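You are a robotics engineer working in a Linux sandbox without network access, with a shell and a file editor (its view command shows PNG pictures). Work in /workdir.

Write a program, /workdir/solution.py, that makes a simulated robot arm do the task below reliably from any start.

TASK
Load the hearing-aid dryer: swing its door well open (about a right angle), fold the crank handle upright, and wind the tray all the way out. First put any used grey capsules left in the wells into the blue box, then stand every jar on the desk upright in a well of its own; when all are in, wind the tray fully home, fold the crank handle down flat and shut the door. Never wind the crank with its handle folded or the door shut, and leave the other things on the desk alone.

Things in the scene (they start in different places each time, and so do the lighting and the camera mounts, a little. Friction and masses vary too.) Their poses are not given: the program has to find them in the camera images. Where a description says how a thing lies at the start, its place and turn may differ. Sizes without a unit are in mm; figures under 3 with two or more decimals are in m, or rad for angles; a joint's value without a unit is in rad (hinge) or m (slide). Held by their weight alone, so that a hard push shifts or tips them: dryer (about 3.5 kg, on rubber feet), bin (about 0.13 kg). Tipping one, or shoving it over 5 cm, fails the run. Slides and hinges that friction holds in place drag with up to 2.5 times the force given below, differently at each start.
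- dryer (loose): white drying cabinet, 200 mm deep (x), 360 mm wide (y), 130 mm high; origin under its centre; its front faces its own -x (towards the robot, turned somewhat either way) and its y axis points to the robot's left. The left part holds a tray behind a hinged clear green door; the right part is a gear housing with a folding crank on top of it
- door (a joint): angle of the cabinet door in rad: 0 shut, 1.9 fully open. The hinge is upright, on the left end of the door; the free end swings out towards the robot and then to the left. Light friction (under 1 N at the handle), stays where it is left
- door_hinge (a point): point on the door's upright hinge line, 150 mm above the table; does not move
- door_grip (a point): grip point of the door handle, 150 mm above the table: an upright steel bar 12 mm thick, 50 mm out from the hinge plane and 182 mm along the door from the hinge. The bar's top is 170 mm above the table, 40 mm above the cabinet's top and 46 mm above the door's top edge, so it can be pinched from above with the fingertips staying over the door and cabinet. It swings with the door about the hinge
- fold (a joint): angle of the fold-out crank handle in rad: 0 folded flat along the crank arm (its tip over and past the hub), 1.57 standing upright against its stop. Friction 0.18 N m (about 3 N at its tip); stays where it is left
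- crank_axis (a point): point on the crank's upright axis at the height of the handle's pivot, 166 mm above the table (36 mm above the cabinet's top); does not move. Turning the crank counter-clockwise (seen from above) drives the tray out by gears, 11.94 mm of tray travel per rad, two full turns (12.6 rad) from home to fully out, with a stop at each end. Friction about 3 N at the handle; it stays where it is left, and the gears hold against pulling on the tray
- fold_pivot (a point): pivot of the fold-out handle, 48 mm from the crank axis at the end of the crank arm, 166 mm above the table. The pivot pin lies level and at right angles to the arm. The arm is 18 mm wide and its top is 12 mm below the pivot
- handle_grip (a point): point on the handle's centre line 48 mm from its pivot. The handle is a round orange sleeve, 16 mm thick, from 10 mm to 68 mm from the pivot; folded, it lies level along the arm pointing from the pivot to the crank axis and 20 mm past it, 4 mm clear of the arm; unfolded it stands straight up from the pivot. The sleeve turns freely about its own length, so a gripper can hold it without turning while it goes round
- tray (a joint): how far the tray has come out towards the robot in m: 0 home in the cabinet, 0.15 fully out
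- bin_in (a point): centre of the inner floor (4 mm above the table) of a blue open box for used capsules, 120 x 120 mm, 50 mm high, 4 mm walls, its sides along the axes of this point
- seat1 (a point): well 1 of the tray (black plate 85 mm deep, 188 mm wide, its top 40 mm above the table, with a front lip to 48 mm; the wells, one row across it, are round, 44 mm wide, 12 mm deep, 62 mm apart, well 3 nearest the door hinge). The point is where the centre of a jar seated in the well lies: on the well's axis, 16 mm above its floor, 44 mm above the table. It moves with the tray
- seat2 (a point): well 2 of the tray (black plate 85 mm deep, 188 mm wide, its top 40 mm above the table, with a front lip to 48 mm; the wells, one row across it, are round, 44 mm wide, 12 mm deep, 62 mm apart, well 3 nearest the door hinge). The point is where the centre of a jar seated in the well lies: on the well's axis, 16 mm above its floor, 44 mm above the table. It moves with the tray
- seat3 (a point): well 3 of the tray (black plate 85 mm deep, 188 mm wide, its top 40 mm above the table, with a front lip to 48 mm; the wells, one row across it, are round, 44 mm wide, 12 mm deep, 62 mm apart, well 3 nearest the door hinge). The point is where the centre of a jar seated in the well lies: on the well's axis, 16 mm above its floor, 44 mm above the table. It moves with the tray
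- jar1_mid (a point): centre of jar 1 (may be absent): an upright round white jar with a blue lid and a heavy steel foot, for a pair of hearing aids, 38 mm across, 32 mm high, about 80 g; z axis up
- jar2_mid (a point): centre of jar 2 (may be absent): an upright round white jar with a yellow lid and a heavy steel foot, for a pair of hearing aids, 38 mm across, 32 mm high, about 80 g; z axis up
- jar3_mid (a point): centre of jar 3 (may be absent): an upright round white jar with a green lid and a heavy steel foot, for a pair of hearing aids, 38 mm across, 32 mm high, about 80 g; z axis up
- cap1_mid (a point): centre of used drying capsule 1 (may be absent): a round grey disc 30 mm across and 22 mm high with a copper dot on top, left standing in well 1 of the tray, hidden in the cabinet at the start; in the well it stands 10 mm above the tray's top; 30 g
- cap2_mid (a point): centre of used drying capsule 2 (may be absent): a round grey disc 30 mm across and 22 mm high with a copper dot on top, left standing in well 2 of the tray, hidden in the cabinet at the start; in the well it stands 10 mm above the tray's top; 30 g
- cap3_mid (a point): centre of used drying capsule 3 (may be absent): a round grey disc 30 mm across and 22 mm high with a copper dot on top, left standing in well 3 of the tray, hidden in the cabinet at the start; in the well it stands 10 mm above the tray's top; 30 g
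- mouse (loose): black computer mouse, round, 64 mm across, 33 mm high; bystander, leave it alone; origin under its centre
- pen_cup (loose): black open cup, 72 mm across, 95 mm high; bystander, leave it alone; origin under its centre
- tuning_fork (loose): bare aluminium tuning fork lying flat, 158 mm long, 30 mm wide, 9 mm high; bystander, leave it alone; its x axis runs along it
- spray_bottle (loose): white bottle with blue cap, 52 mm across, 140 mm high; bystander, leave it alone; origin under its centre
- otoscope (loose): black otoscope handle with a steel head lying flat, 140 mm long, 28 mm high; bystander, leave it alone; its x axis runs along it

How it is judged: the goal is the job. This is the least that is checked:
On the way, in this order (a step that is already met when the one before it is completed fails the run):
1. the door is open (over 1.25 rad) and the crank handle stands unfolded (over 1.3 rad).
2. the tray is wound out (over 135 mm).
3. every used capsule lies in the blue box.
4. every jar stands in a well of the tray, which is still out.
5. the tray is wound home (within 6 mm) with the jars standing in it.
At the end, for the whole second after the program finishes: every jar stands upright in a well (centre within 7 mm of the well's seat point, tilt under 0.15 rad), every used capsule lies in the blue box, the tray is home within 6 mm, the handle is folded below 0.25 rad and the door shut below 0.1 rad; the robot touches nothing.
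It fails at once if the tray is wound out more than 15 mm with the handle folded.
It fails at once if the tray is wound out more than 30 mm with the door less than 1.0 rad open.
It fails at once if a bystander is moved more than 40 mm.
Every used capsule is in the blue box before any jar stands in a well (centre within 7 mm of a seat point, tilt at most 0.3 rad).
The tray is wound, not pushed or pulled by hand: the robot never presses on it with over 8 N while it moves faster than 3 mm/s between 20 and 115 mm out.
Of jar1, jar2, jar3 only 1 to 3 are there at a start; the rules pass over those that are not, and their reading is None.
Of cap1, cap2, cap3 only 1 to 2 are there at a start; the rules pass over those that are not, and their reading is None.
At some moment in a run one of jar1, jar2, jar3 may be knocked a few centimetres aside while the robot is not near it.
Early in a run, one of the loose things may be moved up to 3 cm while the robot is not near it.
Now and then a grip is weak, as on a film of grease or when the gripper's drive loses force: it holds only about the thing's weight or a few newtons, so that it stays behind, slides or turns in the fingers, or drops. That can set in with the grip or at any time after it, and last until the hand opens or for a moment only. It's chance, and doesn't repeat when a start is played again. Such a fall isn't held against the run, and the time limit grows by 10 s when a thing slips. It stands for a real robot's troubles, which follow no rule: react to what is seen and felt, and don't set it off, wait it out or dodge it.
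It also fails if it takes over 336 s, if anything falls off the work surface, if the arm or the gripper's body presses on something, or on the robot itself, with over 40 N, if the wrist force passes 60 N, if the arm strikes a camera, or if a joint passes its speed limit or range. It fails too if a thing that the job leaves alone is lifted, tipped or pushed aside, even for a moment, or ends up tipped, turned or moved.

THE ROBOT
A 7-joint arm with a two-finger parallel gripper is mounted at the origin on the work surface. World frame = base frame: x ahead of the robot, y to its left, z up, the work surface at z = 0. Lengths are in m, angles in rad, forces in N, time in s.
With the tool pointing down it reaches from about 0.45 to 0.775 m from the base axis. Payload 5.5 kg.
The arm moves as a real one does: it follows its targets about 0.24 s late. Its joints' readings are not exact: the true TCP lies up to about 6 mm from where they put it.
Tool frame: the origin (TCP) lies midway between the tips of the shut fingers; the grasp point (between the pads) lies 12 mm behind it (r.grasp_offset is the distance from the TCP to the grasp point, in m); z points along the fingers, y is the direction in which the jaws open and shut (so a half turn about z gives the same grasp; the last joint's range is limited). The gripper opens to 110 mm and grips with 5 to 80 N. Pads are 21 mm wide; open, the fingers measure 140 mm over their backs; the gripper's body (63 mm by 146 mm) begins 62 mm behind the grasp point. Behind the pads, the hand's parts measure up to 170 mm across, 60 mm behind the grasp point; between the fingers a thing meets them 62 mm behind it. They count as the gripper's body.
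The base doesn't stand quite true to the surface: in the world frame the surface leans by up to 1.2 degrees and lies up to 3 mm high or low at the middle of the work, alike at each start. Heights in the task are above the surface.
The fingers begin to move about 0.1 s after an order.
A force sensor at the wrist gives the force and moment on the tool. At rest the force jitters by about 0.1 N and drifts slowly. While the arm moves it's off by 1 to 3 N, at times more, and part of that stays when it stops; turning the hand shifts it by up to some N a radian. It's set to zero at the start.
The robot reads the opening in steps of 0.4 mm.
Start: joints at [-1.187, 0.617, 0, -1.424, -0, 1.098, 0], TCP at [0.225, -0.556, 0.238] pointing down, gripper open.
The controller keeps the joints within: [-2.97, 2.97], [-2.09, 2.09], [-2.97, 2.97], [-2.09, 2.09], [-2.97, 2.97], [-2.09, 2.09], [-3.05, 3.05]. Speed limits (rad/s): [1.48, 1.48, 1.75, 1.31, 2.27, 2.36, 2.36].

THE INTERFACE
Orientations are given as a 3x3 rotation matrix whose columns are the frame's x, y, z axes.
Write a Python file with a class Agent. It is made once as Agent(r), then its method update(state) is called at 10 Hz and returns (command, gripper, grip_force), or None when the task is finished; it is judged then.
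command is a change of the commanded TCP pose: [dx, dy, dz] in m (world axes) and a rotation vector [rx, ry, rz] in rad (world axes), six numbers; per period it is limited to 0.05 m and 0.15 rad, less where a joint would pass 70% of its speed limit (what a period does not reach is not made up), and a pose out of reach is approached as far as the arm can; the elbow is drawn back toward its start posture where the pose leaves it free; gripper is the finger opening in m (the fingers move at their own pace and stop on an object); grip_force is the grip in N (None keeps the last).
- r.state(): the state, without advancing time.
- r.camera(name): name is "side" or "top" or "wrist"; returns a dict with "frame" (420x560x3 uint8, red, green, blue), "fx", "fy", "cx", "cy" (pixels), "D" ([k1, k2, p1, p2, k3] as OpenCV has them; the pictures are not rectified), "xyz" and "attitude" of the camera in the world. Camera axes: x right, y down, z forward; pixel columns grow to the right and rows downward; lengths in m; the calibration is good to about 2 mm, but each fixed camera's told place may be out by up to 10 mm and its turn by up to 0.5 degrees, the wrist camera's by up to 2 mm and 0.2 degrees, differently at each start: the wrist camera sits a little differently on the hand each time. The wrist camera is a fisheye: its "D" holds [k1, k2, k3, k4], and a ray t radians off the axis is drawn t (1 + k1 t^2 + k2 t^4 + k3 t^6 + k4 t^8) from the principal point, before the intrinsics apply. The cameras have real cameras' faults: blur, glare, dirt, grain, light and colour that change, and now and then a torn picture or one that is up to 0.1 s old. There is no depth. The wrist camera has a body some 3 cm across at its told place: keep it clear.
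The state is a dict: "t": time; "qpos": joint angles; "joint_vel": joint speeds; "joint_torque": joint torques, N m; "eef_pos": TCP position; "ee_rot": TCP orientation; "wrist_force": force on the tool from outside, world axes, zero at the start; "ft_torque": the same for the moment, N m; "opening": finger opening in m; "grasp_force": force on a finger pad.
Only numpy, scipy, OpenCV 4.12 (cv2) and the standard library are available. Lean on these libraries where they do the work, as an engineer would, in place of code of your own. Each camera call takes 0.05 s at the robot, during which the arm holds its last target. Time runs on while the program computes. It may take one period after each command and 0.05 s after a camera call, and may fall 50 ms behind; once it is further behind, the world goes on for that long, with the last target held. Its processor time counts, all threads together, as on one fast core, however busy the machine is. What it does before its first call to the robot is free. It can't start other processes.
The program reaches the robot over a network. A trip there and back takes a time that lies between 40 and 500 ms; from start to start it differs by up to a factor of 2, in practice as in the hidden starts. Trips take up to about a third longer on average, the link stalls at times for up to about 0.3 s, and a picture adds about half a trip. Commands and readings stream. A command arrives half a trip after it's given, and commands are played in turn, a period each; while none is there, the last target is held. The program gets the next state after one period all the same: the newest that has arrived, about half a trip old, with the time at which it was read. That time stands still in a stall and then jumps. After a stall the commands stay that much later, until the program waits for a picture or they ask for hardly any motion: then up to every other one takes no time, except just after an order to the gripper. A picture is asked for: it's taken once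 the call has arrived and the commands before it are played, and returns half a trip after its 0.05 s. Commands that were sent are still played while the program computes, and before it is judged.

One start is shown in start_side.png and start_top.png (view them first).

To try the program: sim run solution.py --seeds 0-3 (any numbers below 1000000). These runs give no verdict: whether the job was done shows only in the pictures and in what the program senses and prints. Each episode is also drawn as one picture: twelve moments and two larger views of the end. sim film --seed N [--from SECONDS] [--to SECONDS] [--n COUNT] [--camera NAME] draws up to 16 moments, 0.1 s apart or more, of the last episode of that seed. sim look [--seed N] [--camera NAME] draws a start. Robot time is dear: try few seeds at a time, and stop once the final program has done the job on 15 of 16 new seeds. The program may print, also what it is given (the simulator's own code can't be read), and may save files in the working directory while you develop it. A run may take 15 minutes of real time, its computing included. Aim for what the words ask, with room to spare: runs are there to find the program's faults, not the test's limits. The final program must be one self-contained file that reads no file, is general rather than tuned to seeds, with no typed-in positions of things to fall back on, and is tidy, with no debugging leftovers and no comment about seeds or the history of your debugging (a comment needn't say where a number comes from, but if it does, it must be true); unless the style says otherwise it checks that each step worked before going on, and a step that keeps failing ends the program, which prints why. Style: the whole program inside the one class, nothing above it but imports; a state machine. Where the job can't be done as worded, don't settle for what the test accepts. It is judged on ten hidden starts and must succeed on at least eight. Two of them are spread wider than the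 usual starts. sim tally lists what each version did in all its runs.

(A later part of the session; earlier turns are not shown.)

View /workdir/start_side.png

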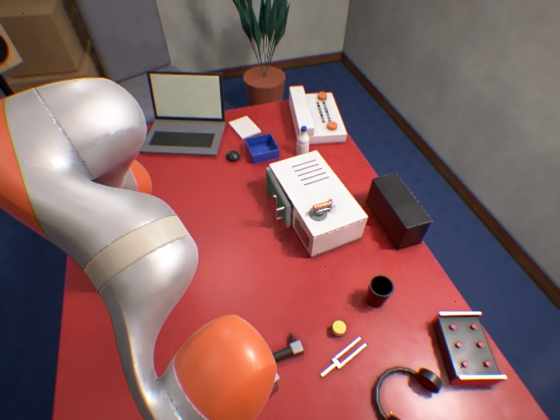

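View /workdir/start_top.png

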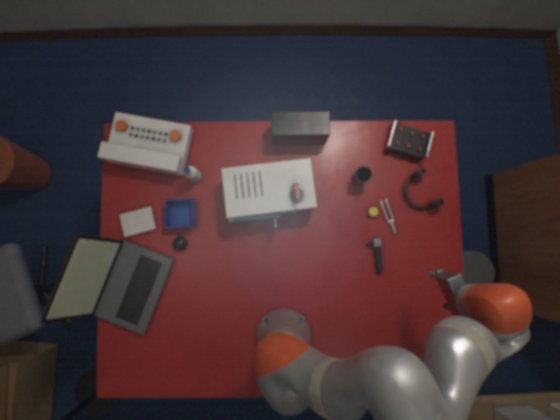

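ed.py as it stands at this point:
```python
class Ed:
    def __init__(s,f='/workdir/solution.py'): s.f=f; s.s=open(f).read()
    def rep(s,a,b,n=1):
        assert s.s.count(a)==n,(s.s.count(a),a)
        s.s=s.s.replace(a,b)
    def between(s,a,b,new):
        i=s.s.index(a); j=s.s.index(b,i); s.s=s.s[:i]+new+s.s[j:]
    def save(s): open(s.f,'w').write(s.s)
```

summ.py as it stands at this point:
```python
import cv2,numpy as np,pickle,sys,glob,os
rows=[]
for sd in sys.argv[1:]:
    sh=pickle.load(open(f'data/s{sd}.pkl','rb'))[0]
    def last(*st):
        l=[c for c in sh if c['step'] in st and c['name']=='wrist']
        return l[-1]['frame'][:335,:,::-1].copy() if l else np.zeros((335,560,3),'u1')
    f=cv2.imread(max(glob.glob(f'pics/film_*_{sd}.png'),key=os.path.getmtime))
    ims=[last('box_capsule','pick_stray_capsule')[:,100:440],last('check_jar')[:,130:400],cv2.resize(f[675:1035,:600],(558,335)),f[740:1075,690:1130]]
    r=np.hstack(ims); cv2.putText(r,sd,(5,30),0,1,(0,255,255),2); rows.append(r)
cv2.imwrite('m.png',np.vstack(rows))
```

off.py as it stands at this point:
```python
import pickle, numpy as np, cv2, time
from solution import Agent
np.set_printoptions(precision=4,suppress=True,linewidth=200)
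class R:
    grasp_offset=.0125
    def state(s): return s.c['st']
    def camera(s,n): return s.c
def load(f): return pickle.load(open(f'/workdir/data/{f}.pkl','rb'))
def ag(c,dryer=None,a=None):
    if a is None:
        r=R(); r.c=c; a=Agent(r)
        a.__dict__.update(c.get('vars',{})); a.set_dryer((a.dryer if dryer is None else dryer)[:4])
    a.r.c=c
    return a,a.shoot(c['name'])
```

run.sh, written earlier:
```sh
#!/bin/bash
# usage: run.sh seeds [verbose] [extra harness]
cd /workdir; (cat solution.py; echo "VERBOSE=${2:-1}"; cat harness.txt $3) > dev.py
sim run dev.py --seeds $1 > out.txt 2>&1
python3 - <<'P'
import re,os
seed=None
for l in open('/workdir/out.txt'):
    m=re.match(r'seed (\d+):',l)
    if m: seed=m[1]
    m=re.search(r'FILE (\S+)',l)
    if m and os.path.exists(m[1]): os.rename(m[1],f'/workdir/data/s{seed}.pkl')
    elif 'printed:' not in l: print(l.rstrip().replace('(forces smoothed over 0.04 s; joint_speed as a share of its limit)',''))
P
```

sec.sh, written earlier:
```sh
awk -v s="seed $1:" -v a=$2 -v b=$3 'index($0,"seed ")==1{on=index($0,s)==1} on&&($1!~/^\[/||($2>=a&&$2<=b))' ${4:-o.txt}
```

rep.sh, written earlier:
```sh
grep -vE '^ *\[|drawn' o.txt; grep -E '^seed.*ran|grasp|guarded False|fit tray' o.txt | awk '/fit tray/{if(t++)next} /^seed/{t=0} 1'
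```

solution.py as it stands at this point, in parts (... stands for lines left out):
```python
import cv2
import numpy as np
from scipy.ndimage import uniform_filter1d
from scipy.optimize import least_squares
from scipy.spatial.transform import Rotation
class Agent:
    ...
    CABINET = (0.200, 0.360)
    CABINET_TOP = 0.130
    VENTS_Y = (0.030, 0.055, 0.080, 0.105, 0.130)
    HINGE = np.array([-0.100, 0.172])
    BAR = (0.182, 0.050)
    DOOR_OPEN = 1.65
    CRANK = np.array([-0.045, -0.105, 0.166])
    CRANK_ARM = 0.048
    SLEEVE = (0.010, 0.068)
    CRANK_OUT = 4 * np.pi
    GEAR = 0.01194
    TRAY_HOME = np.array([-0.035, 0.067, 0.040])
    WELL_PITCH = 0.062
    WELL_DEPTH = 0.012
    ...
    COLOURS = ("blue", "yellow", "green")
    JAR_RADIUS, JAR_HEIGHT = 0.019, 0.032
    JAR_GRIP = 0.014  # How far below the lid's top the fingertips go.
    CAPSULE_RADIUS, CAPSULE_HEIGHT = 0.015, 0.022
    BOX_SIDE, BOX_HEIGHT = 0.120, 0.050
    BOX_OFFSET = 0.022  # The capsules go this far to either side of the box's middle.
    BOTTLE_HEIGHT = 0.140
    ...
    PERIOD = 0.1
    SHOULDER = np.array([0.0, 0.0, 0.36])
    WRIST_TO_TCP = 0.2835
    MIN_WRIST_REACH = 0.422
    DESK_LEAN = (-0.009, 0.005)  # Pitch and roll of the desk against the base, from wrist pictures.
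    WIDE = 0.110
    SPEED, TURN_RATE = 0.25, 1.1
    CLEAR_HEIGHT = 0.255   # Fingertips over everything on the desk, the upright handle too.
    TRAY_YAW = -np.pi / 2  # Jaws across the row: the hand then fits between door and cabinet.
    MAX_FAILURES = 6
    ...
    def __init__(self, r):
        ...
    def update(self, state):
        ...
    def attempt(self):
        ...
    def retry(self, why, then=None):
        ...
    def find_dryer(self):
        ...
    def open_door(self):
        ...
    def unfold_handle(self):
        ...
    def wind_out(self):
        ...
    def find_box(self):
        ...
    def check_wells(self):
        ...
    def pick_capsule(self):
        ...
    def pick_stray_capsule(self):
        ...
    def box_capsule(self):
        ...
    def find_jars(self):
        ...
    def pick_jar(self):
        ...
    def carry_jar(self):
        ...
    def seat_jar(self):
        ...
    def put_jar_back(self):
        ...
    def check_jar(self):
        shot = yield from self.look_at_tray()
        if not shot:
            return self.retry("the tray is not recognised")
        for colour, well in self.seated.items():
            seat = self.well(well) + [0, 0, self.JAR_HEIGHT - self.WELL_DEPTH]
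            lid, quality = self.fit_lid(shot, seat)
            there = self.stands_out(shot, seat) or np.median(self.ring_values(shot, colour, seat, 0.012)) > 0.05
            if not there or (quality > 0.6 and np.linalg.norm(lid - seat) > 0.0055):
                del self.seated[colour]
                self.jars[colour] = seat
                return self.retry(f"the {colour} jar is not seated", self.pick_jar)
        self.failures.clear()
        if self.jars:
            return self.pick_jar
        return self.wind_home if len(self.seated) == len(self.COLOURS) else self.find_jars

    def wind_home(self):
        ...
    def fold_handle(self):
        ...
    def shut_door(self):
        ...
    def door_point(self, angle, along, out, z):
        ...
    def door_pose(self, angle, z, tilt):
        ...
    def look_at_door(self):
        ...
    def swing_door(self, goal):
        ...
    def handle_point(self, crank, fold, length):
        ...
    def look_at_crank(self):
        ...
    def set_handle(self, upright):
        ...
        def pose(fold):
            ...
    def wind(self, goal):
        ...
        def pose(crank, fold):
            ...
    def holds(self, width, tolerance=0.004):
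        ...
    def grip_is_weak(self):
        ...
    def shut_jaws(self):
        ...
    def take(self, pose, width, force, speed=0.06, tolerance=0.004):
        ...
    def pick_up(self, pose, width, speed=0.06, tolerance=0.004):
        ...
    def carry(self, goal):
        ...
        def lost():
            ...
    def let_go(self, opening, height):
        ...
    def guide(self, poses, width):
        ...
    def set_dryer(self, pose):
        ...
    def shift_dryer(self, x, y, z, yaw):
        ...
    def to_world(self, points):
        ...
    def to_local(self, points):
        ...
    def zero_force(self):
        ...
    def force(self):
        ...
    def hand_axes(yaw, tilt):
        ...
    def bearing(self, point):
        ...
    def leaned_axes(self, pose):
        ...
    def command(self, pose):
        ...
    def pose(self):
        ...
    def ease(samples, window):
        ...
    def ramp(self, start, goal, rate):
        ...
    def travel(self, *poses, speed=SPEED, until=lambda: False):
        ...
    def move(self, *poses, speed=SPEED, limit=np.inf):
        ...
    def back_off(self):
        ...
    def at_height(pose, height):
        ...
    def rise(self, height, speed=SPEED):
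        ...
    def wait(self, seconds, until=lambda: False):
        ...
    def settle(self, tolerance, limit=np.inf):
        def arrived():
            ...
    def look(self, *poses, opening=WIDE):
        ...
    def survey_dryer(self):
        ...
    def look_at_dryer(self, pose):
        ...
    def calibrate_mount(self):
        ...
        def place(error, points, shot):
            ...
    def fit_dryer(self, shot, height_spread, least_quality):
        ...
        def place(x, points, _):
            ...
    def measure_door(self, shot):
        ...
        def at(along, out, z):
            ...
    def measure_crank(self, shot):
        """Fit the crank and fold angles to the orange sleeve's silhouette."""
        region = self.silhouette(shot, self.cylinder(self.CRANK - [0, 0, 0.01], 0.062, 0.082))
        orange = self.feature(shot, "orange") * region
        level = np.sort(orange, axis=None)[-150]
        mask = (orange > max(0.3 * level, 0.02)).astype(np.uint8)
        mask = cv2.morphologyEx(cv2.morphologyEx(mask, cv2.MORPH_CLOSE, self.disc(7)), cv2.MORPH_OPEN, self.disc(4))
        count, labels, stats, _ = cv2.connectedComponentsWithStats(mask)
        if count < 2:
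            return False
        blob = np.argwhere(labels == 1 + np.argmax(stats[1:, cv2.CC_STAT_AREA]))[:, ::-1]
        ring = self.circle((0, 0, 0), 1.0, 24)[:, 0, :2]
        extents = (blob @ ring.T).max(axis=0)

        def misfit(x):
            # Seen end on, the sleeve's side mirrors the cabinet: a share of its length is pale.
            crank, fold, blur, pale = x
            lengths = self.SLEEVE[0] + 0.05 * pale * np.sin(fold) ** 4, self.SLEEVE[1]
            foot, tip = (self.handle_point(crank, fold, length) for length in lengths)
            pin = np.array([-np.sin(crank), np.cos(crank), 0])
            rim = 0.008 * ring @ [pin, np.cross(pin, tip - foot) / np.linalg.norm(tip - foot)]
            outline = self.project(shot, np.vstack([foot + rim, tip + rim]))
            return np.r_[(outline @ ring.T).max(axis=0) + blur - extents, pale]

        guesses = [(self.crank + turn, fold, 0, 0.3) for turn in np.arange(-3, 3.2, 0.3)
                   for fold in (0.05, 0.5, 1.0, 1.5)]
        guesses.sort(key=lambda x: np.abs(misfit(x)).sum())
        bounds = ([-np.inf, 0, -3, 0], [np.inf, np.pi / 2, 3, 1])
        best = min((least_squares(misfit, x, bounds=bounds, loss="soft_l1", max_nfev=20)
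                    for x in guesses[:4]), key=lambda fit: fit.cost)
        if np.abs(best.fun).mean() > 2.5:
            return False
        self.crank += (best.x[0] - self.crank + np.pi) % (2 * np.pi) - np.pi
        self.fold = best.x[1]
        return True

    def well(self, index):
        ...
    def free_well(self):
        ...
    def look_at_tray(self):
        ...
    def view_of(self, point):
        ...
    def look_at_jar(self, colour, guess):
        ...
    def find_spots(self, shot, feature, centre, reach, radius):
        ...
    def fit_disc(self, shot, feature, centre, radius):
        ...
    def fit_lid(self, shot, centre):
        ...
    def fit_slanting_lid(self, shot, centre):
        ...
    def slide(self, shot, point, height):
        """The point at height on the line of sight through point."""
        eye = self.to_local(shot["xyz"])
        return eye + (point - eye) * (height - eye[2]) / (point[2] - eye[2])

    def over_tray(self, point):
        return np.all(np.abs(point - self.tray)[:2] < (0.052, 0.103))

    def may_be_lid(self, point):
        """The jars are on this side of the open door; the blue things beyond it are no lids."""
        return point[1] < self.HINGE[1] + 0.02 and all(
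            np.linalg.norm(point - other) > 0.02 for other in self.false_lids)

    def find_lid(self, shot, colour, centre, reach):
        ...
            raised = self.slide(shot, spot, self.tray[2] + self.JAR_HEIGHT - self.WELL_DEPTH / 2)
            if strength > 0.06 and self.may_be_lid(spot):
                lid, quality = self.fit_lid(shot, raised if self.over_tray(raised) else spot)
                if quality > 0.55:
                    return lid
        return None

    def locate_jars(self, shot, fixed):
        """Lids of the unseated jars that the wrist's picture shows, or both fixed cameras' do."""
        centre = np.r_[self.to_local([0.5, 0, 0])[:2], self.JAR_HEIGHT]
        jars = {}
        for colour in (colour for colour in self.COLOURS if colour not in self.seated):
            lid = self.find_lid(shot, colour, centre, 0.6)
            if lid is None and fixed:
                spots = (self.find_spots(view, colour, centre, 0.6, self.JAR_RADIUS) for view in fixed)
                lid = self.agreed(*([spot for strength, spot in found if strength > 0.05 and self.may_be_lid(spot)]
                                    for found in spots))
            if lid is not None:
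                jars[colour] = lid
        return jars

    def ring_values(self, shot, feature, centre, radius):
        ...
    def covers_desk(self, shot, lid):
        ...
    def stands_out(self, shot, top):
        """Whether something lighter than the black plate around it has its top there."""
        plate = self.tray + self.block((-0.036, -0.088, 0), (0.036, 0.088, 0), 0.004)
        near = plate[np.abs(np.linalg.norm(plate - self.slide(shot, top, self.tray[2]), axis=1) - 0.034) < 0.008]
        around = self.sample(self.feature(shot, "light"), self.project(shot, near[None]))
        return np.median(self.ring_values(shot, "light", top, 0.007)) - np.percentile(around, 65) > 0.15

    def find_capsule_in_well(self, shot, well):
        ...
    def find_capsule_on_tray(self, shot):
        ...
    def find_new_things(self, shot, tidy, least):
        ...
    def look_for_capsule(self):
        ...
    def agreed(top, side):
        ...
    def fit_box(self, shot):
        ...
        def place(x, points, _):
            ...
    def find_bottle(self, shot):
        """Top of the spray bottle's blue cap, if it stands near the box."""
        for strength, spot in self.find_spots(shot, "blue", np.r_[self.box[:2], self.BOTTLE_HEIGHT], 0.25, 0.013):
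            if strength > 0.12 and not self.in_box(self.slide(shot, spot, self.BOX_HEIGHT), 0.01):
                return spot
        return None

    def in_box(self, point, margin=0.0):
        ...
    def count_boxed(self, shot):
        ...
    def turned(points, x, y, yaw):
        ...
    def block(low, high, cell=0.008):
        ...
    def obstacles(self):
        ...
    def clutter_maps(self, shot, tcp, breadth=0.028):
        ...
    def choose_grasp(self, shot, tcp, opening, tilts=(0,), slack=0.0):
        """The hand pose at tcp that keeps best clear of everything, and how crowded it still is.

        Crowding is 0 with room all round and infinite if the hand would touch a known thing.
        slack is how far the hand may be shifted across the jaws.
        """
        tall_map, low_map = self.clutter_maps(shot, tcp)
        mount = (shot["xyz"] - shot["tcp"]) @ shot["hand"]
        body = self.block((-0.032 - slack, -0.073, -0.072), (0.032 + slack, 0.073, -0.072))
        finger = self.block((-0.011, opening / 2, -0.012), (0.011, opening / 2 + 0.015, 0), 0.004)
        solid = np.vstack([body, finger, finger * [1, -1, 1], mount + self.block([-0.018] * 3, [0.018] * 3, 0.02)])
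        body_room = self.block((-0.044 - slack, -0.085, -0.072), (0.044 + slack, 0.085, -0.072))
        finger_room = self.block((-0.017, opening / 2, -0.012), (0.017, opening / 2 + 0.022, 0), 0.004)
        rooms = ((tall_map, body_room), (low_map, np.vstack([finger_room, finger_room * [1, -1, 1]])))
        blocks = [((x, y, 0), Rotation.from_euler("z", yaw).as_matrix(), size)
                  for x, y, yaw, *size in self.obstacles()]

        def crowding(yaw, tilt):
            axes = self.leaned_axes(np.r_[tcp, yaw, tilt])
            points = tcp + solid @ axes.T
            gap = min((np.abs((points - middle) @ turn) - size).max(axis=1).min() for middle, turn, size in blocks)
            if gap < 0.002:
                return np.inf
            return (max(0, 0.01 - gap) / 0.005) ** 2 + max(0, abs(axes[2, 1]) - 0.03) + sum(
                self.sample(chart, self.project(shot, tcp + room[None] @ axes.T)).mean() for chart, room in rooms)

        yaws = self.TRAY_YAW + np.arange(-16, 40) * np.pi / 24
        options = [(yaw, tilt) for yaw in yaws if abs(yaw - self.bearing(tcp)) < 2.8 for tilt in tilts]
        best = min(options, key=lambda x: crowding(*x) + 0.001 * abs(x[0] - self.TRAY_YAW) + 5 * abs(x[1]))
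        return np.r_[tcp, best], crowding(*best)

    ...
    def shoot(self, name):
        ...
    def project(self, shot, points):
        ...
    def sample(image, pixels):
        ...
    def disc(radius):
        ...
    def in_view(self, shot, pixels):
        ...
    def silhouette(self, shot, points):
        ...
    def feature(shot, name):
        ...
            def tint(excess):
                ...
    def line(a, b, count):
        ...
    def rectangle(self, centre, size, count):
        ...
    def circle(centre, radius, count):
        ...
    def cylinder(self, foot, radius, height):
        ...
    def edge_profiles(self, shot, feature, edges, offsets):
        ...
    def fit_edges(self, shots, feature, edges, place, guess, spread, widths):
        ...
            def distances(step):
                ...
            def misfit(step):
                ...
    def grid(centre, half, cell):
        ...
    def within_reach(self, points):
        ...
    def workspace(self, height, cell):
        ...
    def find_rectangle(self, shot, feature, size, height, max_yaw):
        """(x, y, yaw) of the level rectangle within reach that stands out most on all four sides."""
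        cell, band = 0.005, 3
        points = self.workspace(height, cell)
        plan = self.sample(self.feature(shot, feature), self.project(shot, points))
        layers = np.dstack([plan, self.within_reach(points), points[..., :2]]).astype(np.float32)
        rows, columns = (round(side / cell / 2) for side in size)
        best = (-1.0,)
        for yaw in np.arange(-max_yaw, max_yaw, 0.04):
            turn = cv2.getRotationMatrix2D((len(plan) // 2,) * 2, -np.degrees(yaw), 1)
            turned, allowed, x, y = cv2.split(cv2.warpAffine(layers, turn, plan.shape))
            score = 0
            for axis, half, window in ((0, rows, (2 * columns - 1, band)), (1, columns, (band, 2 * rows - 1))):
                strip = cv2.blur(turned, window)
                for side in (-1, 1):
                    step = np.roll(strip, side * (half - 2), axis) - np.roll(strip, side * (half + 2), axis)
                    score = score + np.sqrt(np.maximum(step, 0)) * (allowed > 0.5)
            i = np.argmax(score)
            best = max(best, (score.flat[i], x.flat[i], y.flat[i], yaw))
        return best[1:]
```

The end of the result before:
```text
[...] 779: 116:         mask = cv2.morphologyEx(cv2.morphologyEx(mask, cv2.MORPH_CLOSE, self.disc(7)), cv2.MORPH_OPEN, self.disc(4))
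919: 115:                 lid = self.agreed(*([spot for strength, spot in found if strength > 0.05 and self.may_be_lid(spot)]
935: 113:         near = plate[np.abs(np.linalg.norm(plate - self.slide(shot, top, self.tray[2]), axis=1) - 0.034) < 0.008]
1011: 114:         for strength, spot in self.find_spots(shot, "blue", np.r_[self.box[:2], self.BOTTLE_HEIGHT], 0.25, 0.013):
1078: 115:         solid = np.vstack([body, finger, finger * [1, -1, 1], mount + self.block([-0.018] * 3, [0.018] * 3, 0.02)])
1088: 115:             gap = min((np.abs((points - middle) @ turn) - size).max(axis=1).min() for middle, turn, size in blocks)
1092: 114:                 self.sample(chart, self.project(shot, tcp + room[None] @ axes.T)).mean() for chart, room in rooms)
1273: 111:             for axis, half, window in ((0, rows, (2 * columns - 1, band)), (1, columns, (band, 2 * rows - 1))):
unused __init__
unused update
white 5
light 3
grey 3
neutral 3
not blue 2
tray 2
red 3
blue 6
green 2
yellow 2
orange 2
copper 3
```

```bash
cd /workdir && python3 - <<'E'
from ed import Ed
e=Ed()
e.rep('''            there = self.stands_out(shot, seat) or np.median(self.ring_values(shot, colour, seat, 0.012)) > 0.05
''','''            tinted = np.median(self.ring_values(shot, colour, seat, 0.012)) > 0.05
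            there = tinted or self.stands_out(shot, seat)
''')
e.rep('''        mask = cv2.morphologyEx(cv2.morphologyEx(mask, cv2.MORPH_CLOSE, self.disc(7)), cv2.MORPH_OPEN, self.disc(4))
''','''        mask = cv2.morphologyEx(mask, cv2.MORPH_CLOSE, self.disc(7))
        mask = cv2.morphologyEx(mask, cv2.MORPH_OPEN, self.disc(4))
''')
e.rep('''                spots = (self.find_spots(view, colour, centre, 0.6, self.JAR_RADIUS) for view in fixed)
                lid = self.agreed(*([spot for strength, spot in found if strength > 0.05 and self.may_be_lid(spot)]
                                    for found in spots))
''','''                lid = self.agreed(*(self.lid_spots(view, colour, centre, 0.6, 0.05) for view in fixed))
''')
e.between('''    def may_be_lid(self, point):''','''    def locate_jars''','''    def lid_spots(self, shot, colour, centre, reach, least):
        """Spots that may be lids. The jars are on this side of the open door, the box and bottle beyond it."""
        return [spot for strength, spot in self.find_spots(shot, colour, centre, reach, self.JAR_RADIUS)
                if strength > least and spot[1] < self.HINGE[1] + 0.02
                and all(np.linalg.norm(spot - other) > 0.02 for other in self.false_lids)]

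    def find_lid(self, shot, colour, centre, reach):
        """Top of the lid of an upright jar of the given colour within reach of centre, or None."""
        for spot in self.lid_spots(shot, colour, np.r_[centre[:2], self.JAR_HEIGHT], reach, 0.06)[:6]:
            raised = self.slide(shot, spot, self.tray[2] + self.JAR_HEIGHT - self.WELL_DEPTH / 2)
            lid, quality = self.fit_lid(shot, raised if self.over_tray(raised) else spot)
            if quality > 0.55:
                return lid
        return None

''')
e.rep('''        near = plate[np.abs(np.linalg.norm(plate - self.slide(shot, top, self.tray[2]), axis=1) - 0.034) < 0.008]
''','''        distance = np.linalg.norm(plate - self.slide(shot, top, self.tray[2]), axis=1)
        near = plate[(distance > 0.026) & (distance < 0.042)]
''')
e.rep('''        for strength, spot in self.find_spots(shot, "blue", np.r_[self.box[:2], self.BOTTLE_HEIGHT], 0.25, 0.013):
''','''        centre = np.r_[self.box[:2], self.BOTTLE_HEIGHT]
        for strength, spot in self.find_spots(shot, "blue", centre, 0.25, 0.013):
''')
e.rep('''        solid = np.vstack([body, finger, finger * [1, -1, 1], mount + self.block([-0.018] * 3, [0.018] * 3, 0.02)])
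''','''        camera = mount + self.block([-0.018] * 3, [0.018] * 3, 0.02)
        solid = np.vstack([body, finger, finger * [1, -1, 1], camera])
''')
e.rep('''            gap = min((np.abs((points - middle) @ turn) - size).max(axis=1).min() for middle, turn, size in blocks)
''','''            gap = min((np.abs((points - middle) @ turn) - size).max(axis=1).min()
                      for middle, turn, size in blocks)
''')
e.rep('''            return (max(0, 0.01 - gap) / 0.005) ** 2 + max(0, abs(axes[2, 1]) - 0.03) + sum(
                self.sample(chart, self.project(shot, tcp + room[None] @ axes.T)).mean() for chart, room in rooms)
''','''            clutter = sum(self.sample(chart, self.project(shot, tcp + room[None] @ axes.T)).mean()
                          for chart, room in rooms)
            jaw_slope = max(0, abs(axes[2, 1]) - 0.03)
            return (max(0, 0.01 - gap) / 0.005) ** 2 + jaw_slope + clutter
''')
e.rep('''            for axis, half, window in ((0, rows, (2 * columns - 1, band)), (1, columns, (band, 2 * rows - 1))):
''','''            for axis, half, window in strips:
''')
e.rep('''        best = (-1.0,)
''','''        strips = (0, rows, (2 * columns - 1, band)), (1, columns, (band, 2 * rows - 1))
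        best = (-1.0,)
''')
e.save()
E
python3 -m pyflakes solution.py; ./run.sh 4-6 1 > o.txt; bash rep.sh; python3 summ.py 4 5 6
```

View /workdir/m.png

```text
seed 4: ran (230.86 s, 2.24 s of it while the program computed)
  peaks : {'wrist_N': 17.63, 'joint_speed': 0.59}
    154 s, pick_jar: the green jar is not where it seemed to be; trying again.
    180 s, check_jar: the yellow jar is not seated; trying again.
    188 s, pick_jar: the jaws shut to 0 mm; trying again.
    199 s, pick_jar: the jaws shut to 0 mm; trying again.
    209 s, pick_jar: the jaws shut to 0 mm; trying again.
    219 s, pick_jar: the jaws shut to 0 mm; trying again.
    Giving up, pick_jar keeps failing: the jaws shut to 0 mm.
seed 5: ran (204.4 s, 2.05 s of it while the program computed)
  peaks : {'wrist_N': 12.19, 'joint_speed': 0.61}
    Done: 1 capsule(s) in the box, 2 jar(s) in the shut dryer.
seed 6: ran (190.85 s, 2.42 s of it while the program computed)
  peaks : {'wrist_N': 14.36, 'joint_speed': 0.54}
    130 s, pick_jar: the yellow jar is not where it seemed to be; trying again.
    Done: 2 capsule(s) in the box, 1 jar(s) in the shut dryer.
3 run
seed 4: ran (230.86 s, 2.24 s of it while the program computed)
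       [12] 67.3 grasp (array([-0.0959,  0.3443,  0.028 , -1.5708,  0.    ]), np.float32(0.0))
       [13] 70.2 fit tray [-0.1851  0.068   0.0374] 0.96
       [18] 109.2 grasp (array([-0.1373, -0.2612,  0.018 , -1.5708,  0.    ]), np.float32(0.0))
       [22] 131.2 grasp (array([-0.1187, -0.3913,  0.018 , -1.5708,  0.    ]), np.float32(0.0))
       [29] 162.5 grasp (array([-0.1856,  0.0676,  0.052 ,  0.5236,  0.    ]), np.float32(0.019361412))
       [31] 176.4 guarded False [-0.185   0.006   0.0525] [ 0.  -0.2  0. ] peak 18.6
       [33] 181.4 grasp (array([-0.1855,  0.0666,  0.046 ,  0.    ,  0.    ]), np.float64(0.648718296885491))
       [35] 191.9 grasp (array([-0.1851,  0.0664,  0.046 , -0.1309,  0.    ]), np.float64(0.6472463769465691))
       [37] 202.4 grasp (array([-0.1854,  0.0664,  0.046 , -0.1309,  0.    ]), np.float64(0.6486050722748047))
       [39] 212.6 grasp (array([-0.1852,  0.0664,  0.046 , -0.1309,  0.    ]), np.float64(0.6481521738320595))
       [41] 223.0 grasp (array([-0.185 ,  0.0664,  0.046 , -0.1309,  0.    ]), np.float64(0.6486050722748047))
seed 5: ran (204.4 s, 2.05 s of it while the program computed)
       [12] 66.4 grasp (array([-0.0739,  0.3411,  0.028 ,  2.7489,  0.    ]), np.float32(0.0))
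       [13] 69.2 fit tray [-0.1859  0.0669  0.0386] 0.99
       [17] 107.1 grasp (array([-0.212 , -0.272 ,  0.018 , -2.4871,  0.    ]), np.float32(0.0))
       [19] 123.4 guarded False [-0.186   0.1289  0.0486] [ 0.2 -0.1  0.4] peak 11.8
       [21] 131.0 grasp (array([-0.2791, -0.3026,  0.018 , -1.5708,  0.    ]), np.float32(0.0))
seed 6: ran (190.85 s, 2.42 s of it while the program computed)
       [12] 66.7 grasp (array([-0.1891,  0.3885,  0.028 , -1.5708,  0.    ]), np.float32(0.0))
       [13] 69.7 fit tray [-0.1853  0.0674  0.0391] 0.92
       [18] 109.2 grasp (array([-0.1807, -0.2637,  0.018 , -1.5708,  0.    ]), np.float32(0.0))
```

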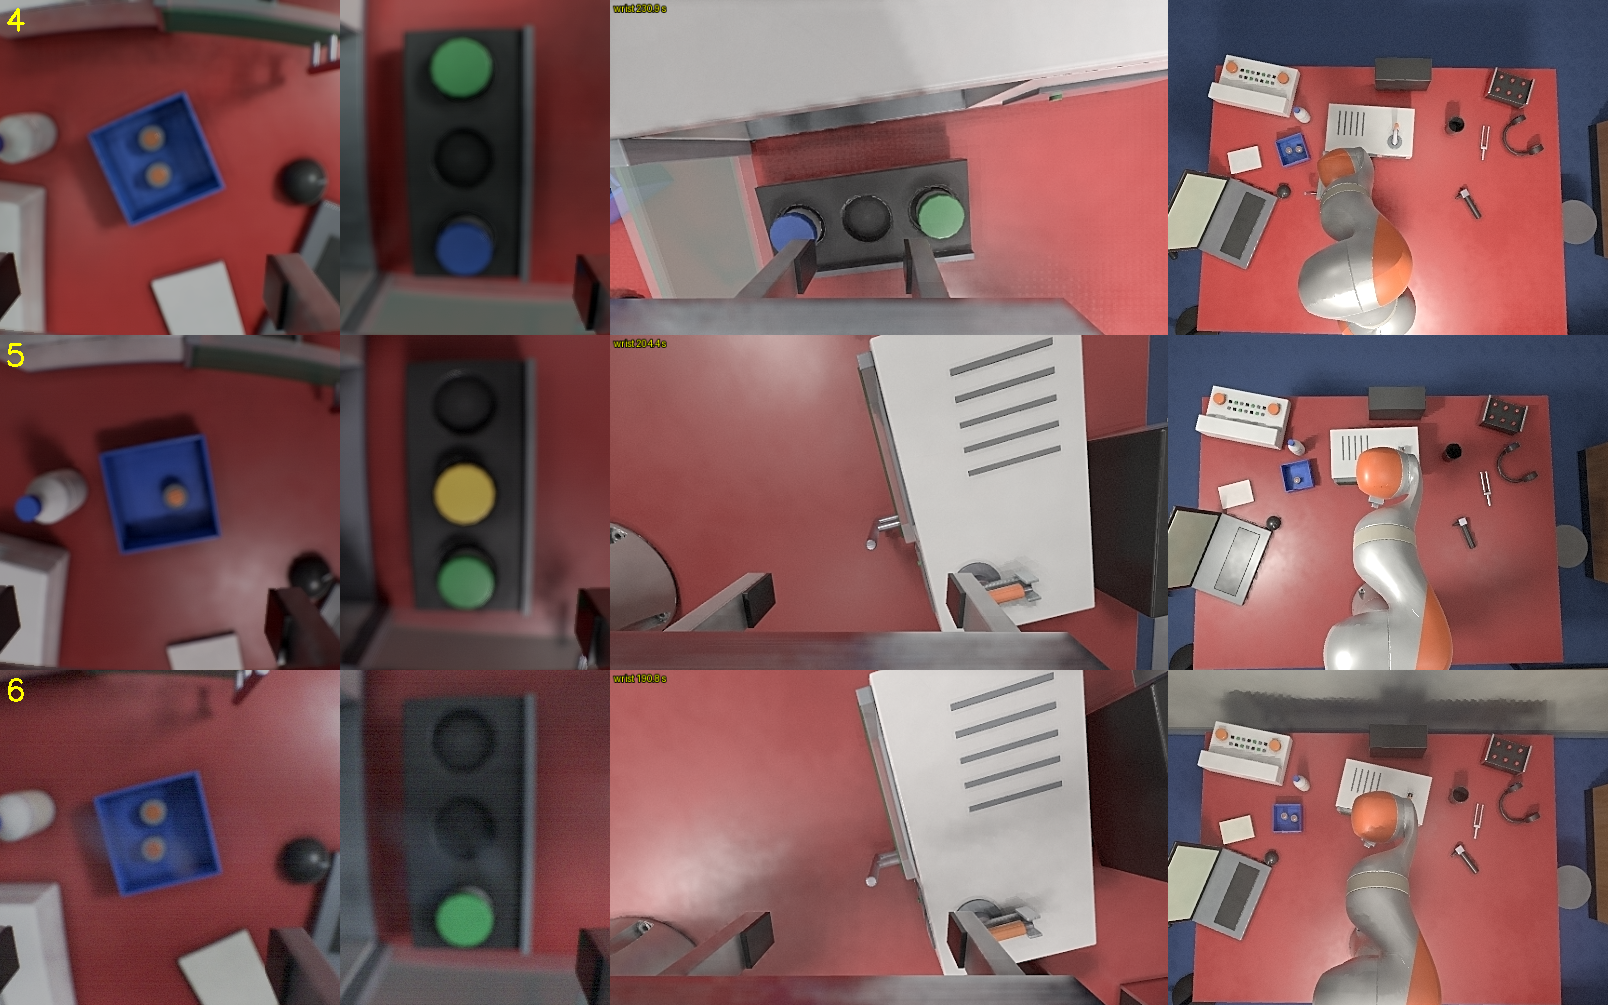

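```bash
cd /workdir && bash sec.sh 4 98 182; bash sec.sh 6 98 140;  bash sec.sh 5 98 150; cat > t22.py <<'E'
from off import *
for sd in ('s14','s0','s3','s7','s8','s9','s13','s1','s4','s5','s6'):
    shots,log=load(sd)
    for i,c in enumerate(shots):
        if c['name']=='wrist' and c['step'] in('find_jars','pick_jar'):
            a,shot=ag(c)
            z=a.to_local(c['st']['eef_pos'])[2]
            if z<0.19: continue
            a.seated={}
            for k,l in a.locate_jars(shot,[]).items():
                rgb=np.median(a.sample(shot['image'],a.project(shot,a.circle(l,0.01,24))),axis=(0,1))
                print(sd,i,round(z,2),k,l,rgb.round(),[round(float(np.median(a.ring_values(shot,f,l,0.01))),2) for f in a.COLOURS])
E
python3 t22.py
```

```text
seed 4: ran (230.86 s, 2.24 s of it while the program computed)
  peaks : {'wrist_N': 17.63, 'joint_speed': 0.59}
       [16] 101.9 spots not blue [(0.76, [-0.089, 0.322, 0.024]), (0.75, [-0.098, 0.365, 0.024]), (0.09, [-0.14, 0.353, 0.024])]
       [16] 101.9 -> find_jars
       [17] 105.4 spots blue [(0.25, [-0.138, -0.261, 0.032]), (0.03, [-0.036, -0.097, 0.032])]
       [17] 105.4 fit None [-0.1383 -0.2618  0.019 ] 1.0
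       [17] 105.4 spots yellow [(0.03, [-0.119, -0.389, 0.032])]
       [17] 105.4 spots yellow [(0.08, [-0.126, -0.382, 0.032]), (0.03, [-0.209, 0.109, 0.032]), (0.03, [0.052, 0.321, 0.032])]
       [17] 105.4 spots yellow [(0.11, [-0.121, -0.394, 0.032]), (0.06, [-0.349, 0.494, 0.032]), (0.06, [-0.145, 0.252, 0.032])]
       [17] 105.4 spots green [(0.15, [-0.119, -0.389, 0.032])]
       [17] 105.4 fit None [-0.1197 -0.3908  0.0192] 0.96
       [17] 105.4 -> pick_jar
       [18] 109.2 spots blue [(0.28, [-0.136, -0.262, 0.032])]
       [18] 109.2 fit None [-0.1373 -0.2612  0.019 ] 1.0
       [18] 109.2 grasp (array([-0.1373, -0.2612,  0.018 , -1.5708,  0.    ]), np.float32(0.0))
       [19] 111.7 fit None [-0.1371 -0.2616  0.0306  0.0189] 1.0
       [19] 114.1 take None 0.0376 20.0 [-0.5  0.2  1.2]
       [19] 115.5 -> carry_jar
       [20] 119.8 fit None [-0.1842  0.1309  0.1015  0.0168] 0.33
       [20] 119.8 -> seat_jar
       [20] 123.3 guarded True [-0.1851  0.13    0.047 ] [ 0.  -0.3  0.2] peak 0.7
       [20] 124.3 -> check_jar
       [21] 126.1 fit tray [-0.185   0.0679  0.0371] 0.99
       [21] 126.1 fit None [-0.1854  0.1301  0.0192] 0.83
       [21] 126.1 -> pick_jar
       [22] 131.2 spots yellow [(0.02, [-0.119, -0.392, 0.032])]
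       [22] 131.2 fit None [-0.1187 -0.3913  0.0189] 1.0
       [22] 131.2 grasp (array([-0.1187, -0.3913,  0.018 , -1.5708,  0.    ]), np.float32(0.0))
       [23] 133.4 fit None [-0.1181 -0.3919  0.0305  0.0189] 1.0
       [23] 135.8 take None 0.0376 20.0 [-0.3  0.3  1. ]
       [23] 137.1 -> carry_jar
       [24] 142.0 fit None [-0.1851  0.0681  0.0967  0.0182] 0.86
       [24] 142.0 -> seat_jar
       [24] 145.5 guarded True [-0.185   0.0676  0.0463] [ 0.  -0.4  0. ] peak 0.7
       [24] 146.6 -> check_jar
       [25] 148.6 fit tray [-0.1851  0.068   0.0371] 0.96
       [25] 148.6 fit None [-0.1857  0.1302  0.0193] 0.85
       [25] 148.6 fit None [-0.1856  0.0681  0.0193] 0.98
       [25] 148.6 -> pick_jar
       [26] 152.8 spots green []
       [26] 152.8 fit None [-0.1227 -0.3943  0.0192] 0.42
       [27] 154.4 spots green []
       [27] 154.4 fit None [-0.1219 -0.3856  0.0192] 0.4
    154 s, pick_jar: the green jar is not where it seemed to be; trying again.
       [27] 154.4 -> find_jars
       [28] 159.8 spots green [(0.24, [-0.19, 0.076, 0.032])]
       [28] 159.8 fit None [-0.1848  0.0641  0.019 ] 0.94
       [28] 159.8 -> pick_jar
       [29] 162.5 spots green [(0.27, [-0.185, 0.069, 0.032])]
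       [29] 162.5 fit None [-0.1856  0.0676  0.0192] 1.0
       [29] 162.5 grasp (array([-0.1856,  0.0676,  0.052 ,  0.5236,  0.    ]), np.float32(0.019361412))
       [30] 166.0 fit None [-0.185   0.0681  0.0633  0.018 ] 0.76
       [30] 168.3 take None 0.0372 20.0 [-0.3 -0.1  1.5]
       [30] 169.5 -> carry_jar
       [31] 172.8 fit None [-0.1829  0.007   0.1037  0.0153] 0.4
       [31] 172.8 -> seat_jar
       [31] 176.4 guarded False [-0.185   0.006   0.0525] [ 0.  -0.2  0. ] peak 18.6
       [31] 177.4 -> check_jar
       [32] 179.6 fit tray [-0.1852  0.0681  0.0371] 0.96
       [32] 179.6 fit None [-0.1858  0.1303  0.0193] 0.9
       [32] 179.6 fit None [-0.1867  0.0651  0.0197] 0.92
    180 s, check_jar: the yellow jar is not seated; trying again.
       [32] 179.6 -> pick_jar
       [33] 181.4 spots yellow [(0.02, [-0.185, -0.001, 0.032])]
       [33] 181.4 fit None [-0.1855  0.0666  0.0201] 0.98
       [33] 181.4 grasp (array([-0.1855,  0.0666,  0.046 ,  0.    ,  0.    ]), np.float64(0.648718296885491))
    188 s, pick_jar: the jaws shut to 0 mm; trying again.
    199 s, pick_jar: the jaws shut to 0 mm; trying again.
    209 s, pick_jar: the jaws shut to 0 mm; trying again.
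    219 s, pick_jar: the jaws shut to 0 mm; trying again.
    Giving up, pick_jar keeps failing: the jaws shut to 0 mm.
seed 6: ran (190.85 s, 2.42 s of it while the program computed)
  peaks : {'wrist_N': 14.36, 'joint_speed': 0.54}
       [16] 99.6 spots not blue [(0.72, [-0.182, 0.364, 0.024]), (0.6, [-0.182, 0.41, 0.024]), (0.25, [-0.219, 0.425, 0.024])]
       [16] 99.6 -> find_jars
       [17] 103.5 spots blue [(0.02, [-0.05, -0.092, 0.032]), (0.02, [-0.167, 0.006, 0.032]), (0.02, [-0.216, 0.02, 0.032])]
       [17] 103.5 spots blue [(0.05, [-0.25, 0.424, 0.032]), (0.03, [-0.214, 0.424, 0.032]), (0.02, [-0.019, 0.395, 0.032])]
       [17] 103.5 spots blue [(0.04, [-0.24, 0.447, 0.032]), (0.03, [-0.155, 0.473, 0.032]), (0.02, [-0.219, 0.324, 0.032])]
       [17] 103.5 spots yellow []
       [17] 103.5 spots yellow [(0.07, [-0.181, -0.265, 0.032]), (0.03, [-0.354, 0.457, 0.032]), (0.02, [-0.352, 0.49, 0.032])]
       [17] 103.5 spots yellow [(0.06, [-0.176, -0.256, 0.032])]
       [17] 103.5 spots green [(0.16, [-0.181, -0.265, 0.032])]
       [17] 103.5 fit None [-0.1819 -0.2644  0.0192] 1.0
       [17] 103.5 -> pick_jar
       [18] 109.2 spots green [(0.17, [-0.179, -0.264, 0.032])]
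       [18] 109.2 fit None [-0.1807 -0.2637  0.0193] 1.0
       [18] 109.2 grasp (array([-0.1807, -0.2637,  0.018 , -1.5708,  0.    ]), np.float32(0.0))
       [19] 111.4 fit None [-0.1805 -0.2637  0.0322  0.0189] 0.92
       [19] 113.6 take None 0.0376 20.0 [-0.6  0.1  3. ]
       [19] 114.8 -> carry_jar
       [20] 118.8 fit None [-0.1854  0.1294  0.0957  0.0181] 1.0
       [20] 118.8 -> seat_jar
       [20] 122.2 guarded True [-0.1852  0.1293  0.0474] [ 0.4  0.1 -0.2] peak 0.5
       [20] 123.3 -> check_jar
       [21] 125.2 fit tray [-0.1852  0.067   0.0385] 0.86
       [21] 125.2 fit None [-0.1855  0.1292  0.0194] 0.71
       [21] 125.2 -> pick_jar
       [22] 128.8 spots yellow []
       [22] 128.8 fit None [-0.1777 -0.2697  0.0189] 0.42
       [23] 130.2 spots yellow []
       [23] 130.2 fit None [-0.1769 -0.2724  0.0191] 0.42
    130 s, pick_jar: the yellow jar is not where it seemed to be; trying again.
       [23] 130.2 -> find_jars
       [24] 135.3 spots blue [(0.5, [-0.148, 0.376, 0.032]), (0.36, [-0.219, 0.376, 0.032]), (0.35, [-0.216, 0.343, 0.032])]
       [24] 135.3 spots yellow []
       [24] 135.3 -> wind_home
       [25] 137.2 fit white [-0.     -0.     -0.0003  0.0001 -0.0004] 0.98
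       [25] 137.2 crank True 12.566 1.571 0
    Done: 2 capsule(s) in the box, 1 jar(s) in the shut dryer.
seed 5: ran (204.4 s, 2.05 s of it while the program computed)
  peaks : {'wrist_N': 12.19, 'joint_speed': 0.61}
       [15] 98.3 fit tray [-0.186   0.0669  0.0389] 1.0
       [15] 98.3 spots copper []
       [15] 98.3 spots copper []
       [15] 98.3 spots copper []
       [15] 98.3 -> find_jars
       [16] 101.8 spots blue [(0.02, [-0.047, -0.081, 0.032])]
       [16] 101.8 spots blue [(0.13, [0.074, 0.372, 0.032]), (0.12, [0.01, -0.345, 0.032]), (0.07, [-0.216, 0.139, 0.032])]
       [16] 101.8 spots blue [(0.2, [-0.059, 0.401, 0.032]), (0.17, [-0.106, 0.394, 0.032]), (0.11, [-0.028, 0.332, 0.032])]
       [16] 101.8 spots yellow [(0.18, [-0.277, -0.302, 0.032]), (0.03, [-0.211, -0.274, 0.032])]
       [16] 101.8 fit None [-0.2791 -0.303   0.0193] 0.85
       [16] 101.8 spots green [(0.17, [-0.211, -0.274, 0.032])]
       [16] 101.8 fit None [-0.2117 -0.2725  0.0193] 0.88
       [16] 101.8 -> pick_jar
       [17] 107.1 spots green [(0.2, [-0.212, -0.272, 0.032])]
       [17] 107.1 fit None [-0.212  -0.272   0.0192] 1.0
       [17] 107.1 grasp (array([-0.212 , -0.272 ,  0.018 , -2.4871,  0.    ]), np.float32(0.0))
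       [18] 111.4 fit None [-0.212  -0.2719  0.0322  0.0189] 1.0
       [18] 113.7 take None 0.0376 20.0 [-0.8  0.3  2.8]
       [18] 115.0 -> carry_jar
       [19] 119.5 fit None [-0.1871  0.131   0.1043  0.0137] 0.34
       [19] 119.5 -> seat_jar
       [19] 123.4 guarded False [-0.186   0.1289  0.0486] [ 0.2 -0.1  0.4] peak 11.8
       [19] 124.4 -> check_jar
       [20] 126.2 fit tray [-0.1859  0.0667  0.0385] 0.96
       [20] 126.2 fit None [-0.1867  0.1295  0.019 ] 0.98
       [20] 126.2 -> pick_jar
       [21] 131.0 spots yellow [(0.22, [-0.279, -0.303, 0.032])]
       [21] 131.0 fit None [-0.2791 -0.3026  0.0194] 1.0
       [21] 131.0 grasp (array([-0.2791, -0.3026,  0.018 , -1.5708,  0.    ]), np.float32(0.0))
       [22] 133.0 fit None [-0.2782 -0.3029  0.0318  0.0189] 1.0
       [22] 135.4 take None 0.0376 20.0 [-0.3  0.3  1.4]
       [22] 136.8 -> carry_jar
       [23] 140.7 fit None [-0.1862  0.0667  0.0951  0.0188] 1.0
       [23] 140.7 -> seat_jar
       [23] 144.0 guarded True [-0.1859  0.0668  0.0479] [-0.2  0.2  0.1] peak 0.5
       [23] 145.0 -> check_jar
       [24] 146.8 fit tray [-0.186   0.0669  0.0386] 0.99
       [24] 146.8 fit None [-0.1868  0.1297  0.0189] 0.9
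       [24] 146.8 fit None [-0.1867  0.0671  0.0196] 1.0
       [24] 146.8 -> find_jars
       [25] 150.0 spots blue [(0.2, [-0.118, 0.339, 0.032]), (0.12, [-0.102, 0.272, 0.032]), (0.04, [-0.03, 0.334, 0.032])]
       [25] 150.0 -> wind_home
    Done: 1 capsule(s) in the box, 2 jar(s) in the shut dryer.
s14 17 0.4 blue [-0.311  -0.1869  0.032 ] [ 41.  67. 137.] [0.57, 0.0, 0.0]
s14 17 0.4 yellow [-0.1992 -0.4054  0.032 ] [163. 148.  71.] [0.0, 0.34, 0.0]
s14 17 0.4 green [-0.3374 -0.2945  0.032 ] [ 59. 116.  71.] [0.0, 0.04, 0.31]
s14 18 0.26 blue [-0.311 -0.187  0.032] [ 73. 109. 173.] [0.49, 0.0, 0.0]
s14 18 0.26 green [-0.3373 -0.2943  0.032 ] [ 94. 167. 112.] [0.0, 0.02, 0.28]
s14 20 0.4 yellow [-0.1993 -0.4059  0.032 ] [166. 152.  73.] [0.0, 0.35, 0.0]
s14 21 0.4 yellow [-0.1993 -0.4057  0.032 ] [159. 141.  67.] [0.0, 0.33, 0.0]
s14 21 0.4 green [-0.3375 -0.2947  0.032 ] [ 54. 108.  65.] [0.0, 0.04, 0.31]
s14 22 0.4 yellow [-0.1993 -0.406   0.032 ] [153. 132.  62.] [0.0, 0.3, 0.0]
s14 23 0.4 yellow [-0.1992 -0.4054  0.032 ] [165. 151.  73.] [0.0, 0.35, 0.0]
s14 23 0.4 green [-0.3375 -0.2945  0.032 ] [ 60. 118.  71.] [0.0, 0.04, 0.31]
s14 24 0.4 yellow [-0.1992 -0.4058  0.032 ] [166. 150.  72.] [0.0, 0.34, 0.0]
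s14 25 0.4 yellow [-0.1991 -0.4054  0.032 ] [152. 131.  61.] [0.0, 0.3, 0.0]
s14 25 0.4 green [-0.3375 -0.2946  0.032 ] [ 50. 103.  61.] [0.0, 0.04, 0.31]
s0 15 0.4 blue [-0.1007 -0.391   0.032 ] [104. 133. 177.] [0.35, 0.0, 0.0]
s0 16 0.24 blue [-0.0984 -0.3909  0.032 ] [148. 170. 179.] [0.15, 0.0, 0.0]
s3 16 0.4 blue [-0.1819 -0.2903  0.032 ] [ 33.  50. 101.] [0.51, 0.0, 0.0]
s3 16 0.4 yellow [-0.0885 -0.3301  0.032 ] [137. 114.  54.] [0.0, 0.26, 0.0]
s3 16 0.4 green [-0.1994 -0.0975  0.032 ] [ 53. 103.  65.] [0.0, 0.02, 0.29]
s3 17 0.27 green [-0.1986 -0.0969  0.032 ] [ 50. 107.  64.] [0.0, 0.02, 0.32]
s3 21 0.27 blue [-0.1807 -0.29    0.032 ] [ 63.  90. 163.] [0.52, 0.0, 0.0]
s3 21 0.27 yellow [-0.0878 -0.3302  0.032 ] [178. 172.  99.] [0.0, 0.33, 0.0]
s3 25 0.27 yellow [-0.087  -0.3303  0.032 ] [176. 163.  88.] [0.0, 0.33, 0.0]
s7 15 0.4 blue [-0.1935 -0.1234  0.032 ] [ 56.  83. 156.] [0.54, 0.0, 0.0]
s7 15 0.4 yellow [-0.2021 -0.3334  0.032 ] [166. 156.  79.] [0.0, 0.36, 0.0]
s7 15 0.4 green [-0.0464 -0.3158  0.032 ] [ 60. 131.  86.] [0.0, 0.0, 0.28]
s7 16 0.27 blue [-0.1923 -0.1215  0.032 ] [ 29.  54. 123.] [0.61, 0.0, 0.0]
s7 20 0.27 yellow [-0.2006 -0.3312  0.032 ] [192. 176. 113.] [0.0, 0.23, 0.0]
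s7 20 0.27 green [-0.0452 -0.3144  0.032 ] [113. 174. 145.] [0.0, 0.0, 0.14]
s7 24 0.27 green [-0.0448 -0.3149  0.032 ] [ 83. 163. 116.] [0.0, 0.0, 0.25]
s7 26 0.27 green [-0.0451 -0.3151  0.032 ] [ 77. 157. 108.] [0.0, 0.0, 0.26]
s8 17 0.4 green [-0.2132 -0.4286  0.032 ] [ 89. 151. 105.] [0.0, 0.01, 0.25]
s8 18 0.24 green [-0.2121 -0.427   0.032 ] [ 76. 149.  95.] [0.0, 0.01, 0.3]
s8 22 0.4 green [-0.185   0.1244  0.066 ] [ 68. 137.  86.] [0.0, 0.01, 0.3]
s9 16 0.4 blue [-0.1622 -0.4173  0.032 ] [ 67.  84. 139.] [0.43, 0.0, 0.0]
s9 16 0.4 yellow [-0.3432 -0.1601  0.032 ] [163. 147.  77.] [0.0, 0.31, 0.0]
s9 17 0.24 yellow [-0.3439 -0.1603  0.032 ] [173. 167.  98.] [0.0, 0.31, 0.0]
s9 21 0.24 blue [-0.1619 -0.4172  0.032 ] [ 86. 113. 170.] [0.42, 0.0, 0.0]
s9 25 0.4 blue [-0.1846  0.0633  0.0676] [ 86. 100. 146.] [0.34, 0.0, 0.0]
s9 25 0.4 yellow [-0.1839  0.122   0.0676] [170. 163. 126.] [0.0, 0.16, 0.0]
s13 24 0.4 blue [-0.1768 -0.2379  0.032 ] [ 44.  68. 131.] [0.54, 0.0, 0.0]
s13 24 0.4 yellow [-0.0459 -0.3375  0.032 ] [154. 140.  66.] [0.0, 0.35, 0.0]
s13 24 0.4 green [-0.1732 -0.1603  0.032 ] [ 56. 108.  69.] [0.0, 0.02, 0.28]
s13 25 0.24 blue [-0.1773 -0.2362  0.032 ] [ 58.  86. 153.] [0.52, 0.0, 0.0]
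s13 25 0.24 green [-0.1738 -0.1587  0.032 ] [ 61. 123.  77.] [0.0, 0.02, 0.3]
s13 27 0.4 blue [-0.177  -0.2381  0.032 ] [ 60.  80. 138.] [0.47, 0.0, 0.0]
s13 27 0.4 yellow [-0.0454 -0.3388  0.032 ] [150. 134.  62.] [0.0, 0.34, 0.0]
s13 30 0.24 blue [-0.1773 -0.2367  0.032 ] [ 46.  73. 143.] [0.56, 0.0, 0.0]
s13 30 0.24 yellow [-0.0463 -0.3365  0.032 ] [164. 153.  75.] [0.0, 0.36, 0.0]
s1 23 0.4 blue [ 0.0095 -0.3334  0.032 ] [ 44.  66. 131.] [0.54, 0.0, 0.0]
s1 24 0.25 blue [ 0.0118 -0.3327  0.032 ] [ 61.  89. 164.] [0.53, 0.0, 0.0]
s1 28 0.4 blue [-0.1845  0.1227  0.0679] [ 57.  81. 154.] [0.53, 0.0, 0.0]
s4 17 0.4 blue [-0.1383 -0.2618  0.032 ] [ 65.  90. 158.] [0.5, 0.0, 0.0]
s4 17 0.4 green [-0.1197 -0.3908  0.032 ] [ 72. 136.  85.] [0.0, 0.04, 0.31]
s4 18 0.25 blue [-0.1373 -0.2612  0.032 ] [ 56.  81. 149.] [0.52, 0.0, 0.0]
s4 22 0.25 green [-0.1186 -0.3913  0.032 ] [ 74. 136.  87.] [0.0, 0.03, 0.29]
s4 28 0.4 blue [-0.1849  0.1252  0.066 ] [ 36.  60. 117.] [0.55, 0.0, 0.0]
s4 28 0.4 green [-0.1848  0.0641  0.066 ] [38. 78. 47.] [0.0, 0.03, 0.29]
s4 29 0.26 blue [-0.1853  0.128   0.066 ] [ 35.  56. 109.] [0.53, 0.0, 0.0]
s4 29 0.26 green [-0.1856  0.0676  0.066 ] [35. 79. 44.] [0.0, 0.03, 0.32]
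s4 33 0.25 blue [-0.1854  0.1281  0.066 ] [ 33.  53. 105.] [0.53, 0.0, 0.0]
s4 33 0.25 green [-0.1853  0.0057  0.066 ] [ 56. 108.  68.] [0.0, 0.03, 0.29]
s4 35 0.25 blue [-0.1855  0.1283  0.066 ] [ 33.  53. 104.] [0.53, 0.0, 0.0]
s4 35 0.25 green [-0.1853  0.0053  0.066 ] [ 56. 106.  67.] [0.0, 0.03, 0.29]
s4 37 0.25 blue [-0.1854  0.1282  0.066 ] [ 33.  53. 104.] [0.53, 0.0, 0.0]
s4 37 0.25 green [-0.1854  0.0045  0.066 ] [ 56. 107.  67.] [0.0, 0.03, 0.29]
s4 39 0.26 blue [-0.1854  0.1282  0.066 ] [ 33.  53. 105.] [0.53, 0.0, 0.0]
s4 39 0.26 green [-0.1854  0.0045  0.066 ] [ 56. 107.  67.] [0.0, 0.03, 0.29]
s4 41 0.26 blue [-0.1854  0.1281  0.066 ] [ 33.  53. 105.] [0.53, 0.0, 0.0]
s4 41 0.26 green [-0.1853  0.0045  0.066 ] [ 56. 107.  67.] [0.0, 0.03, 0.29]
s5 16 0.4 yellow [-0.2791 -0.303   0.032 ] [144. 124.  61.] [0.0, 0.29, 0.0]
s5 16 0.4 green [-0.2117 -0.2725  0.032 ] [ 52. 100.  62.] [0.0, 0.03, 0.29]
s5 17 0.25 yellow [-0.2787 -0.3021  0.032 ] [160. 146.  71.] [0.0, 0.34, 0.0]
s5 17 0.25 green [-0.212  -0.2721  0.032 ] [ 52. 113.  65.] [0.0, 0.03, 0.33]
s5 21 0.26 yellow [-0.2791 -0.3027  0.032 ] [158. 142.  65.] [0.0, 0.35, 0.0]
s5 25 0.4 yellow [-0.185  0.063  0.066] [165. 157.  99.] [0.0, 0.26, 0.0]
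s5 25 0.4 green [-0.1846  0.1244  0.066 ] [132. 159. 138.] [0.0, 0.01, 0.11]
s6 17 0.4 green [-0.1819 -0.2644  0.032 ] [ 88. 156. 107.] [0.0, 0.01, 0.26]
s6 18 0.25 green [-0.1807 -0.2637  0.032 ] [ 88. 160. 109.] [0.0, 0.0, 0.27]
s6 24 0.4 green [-0.1849  0.124   0.066 ] [ 75. 144.  95.] [0.0, 0.01, 0.28]
```

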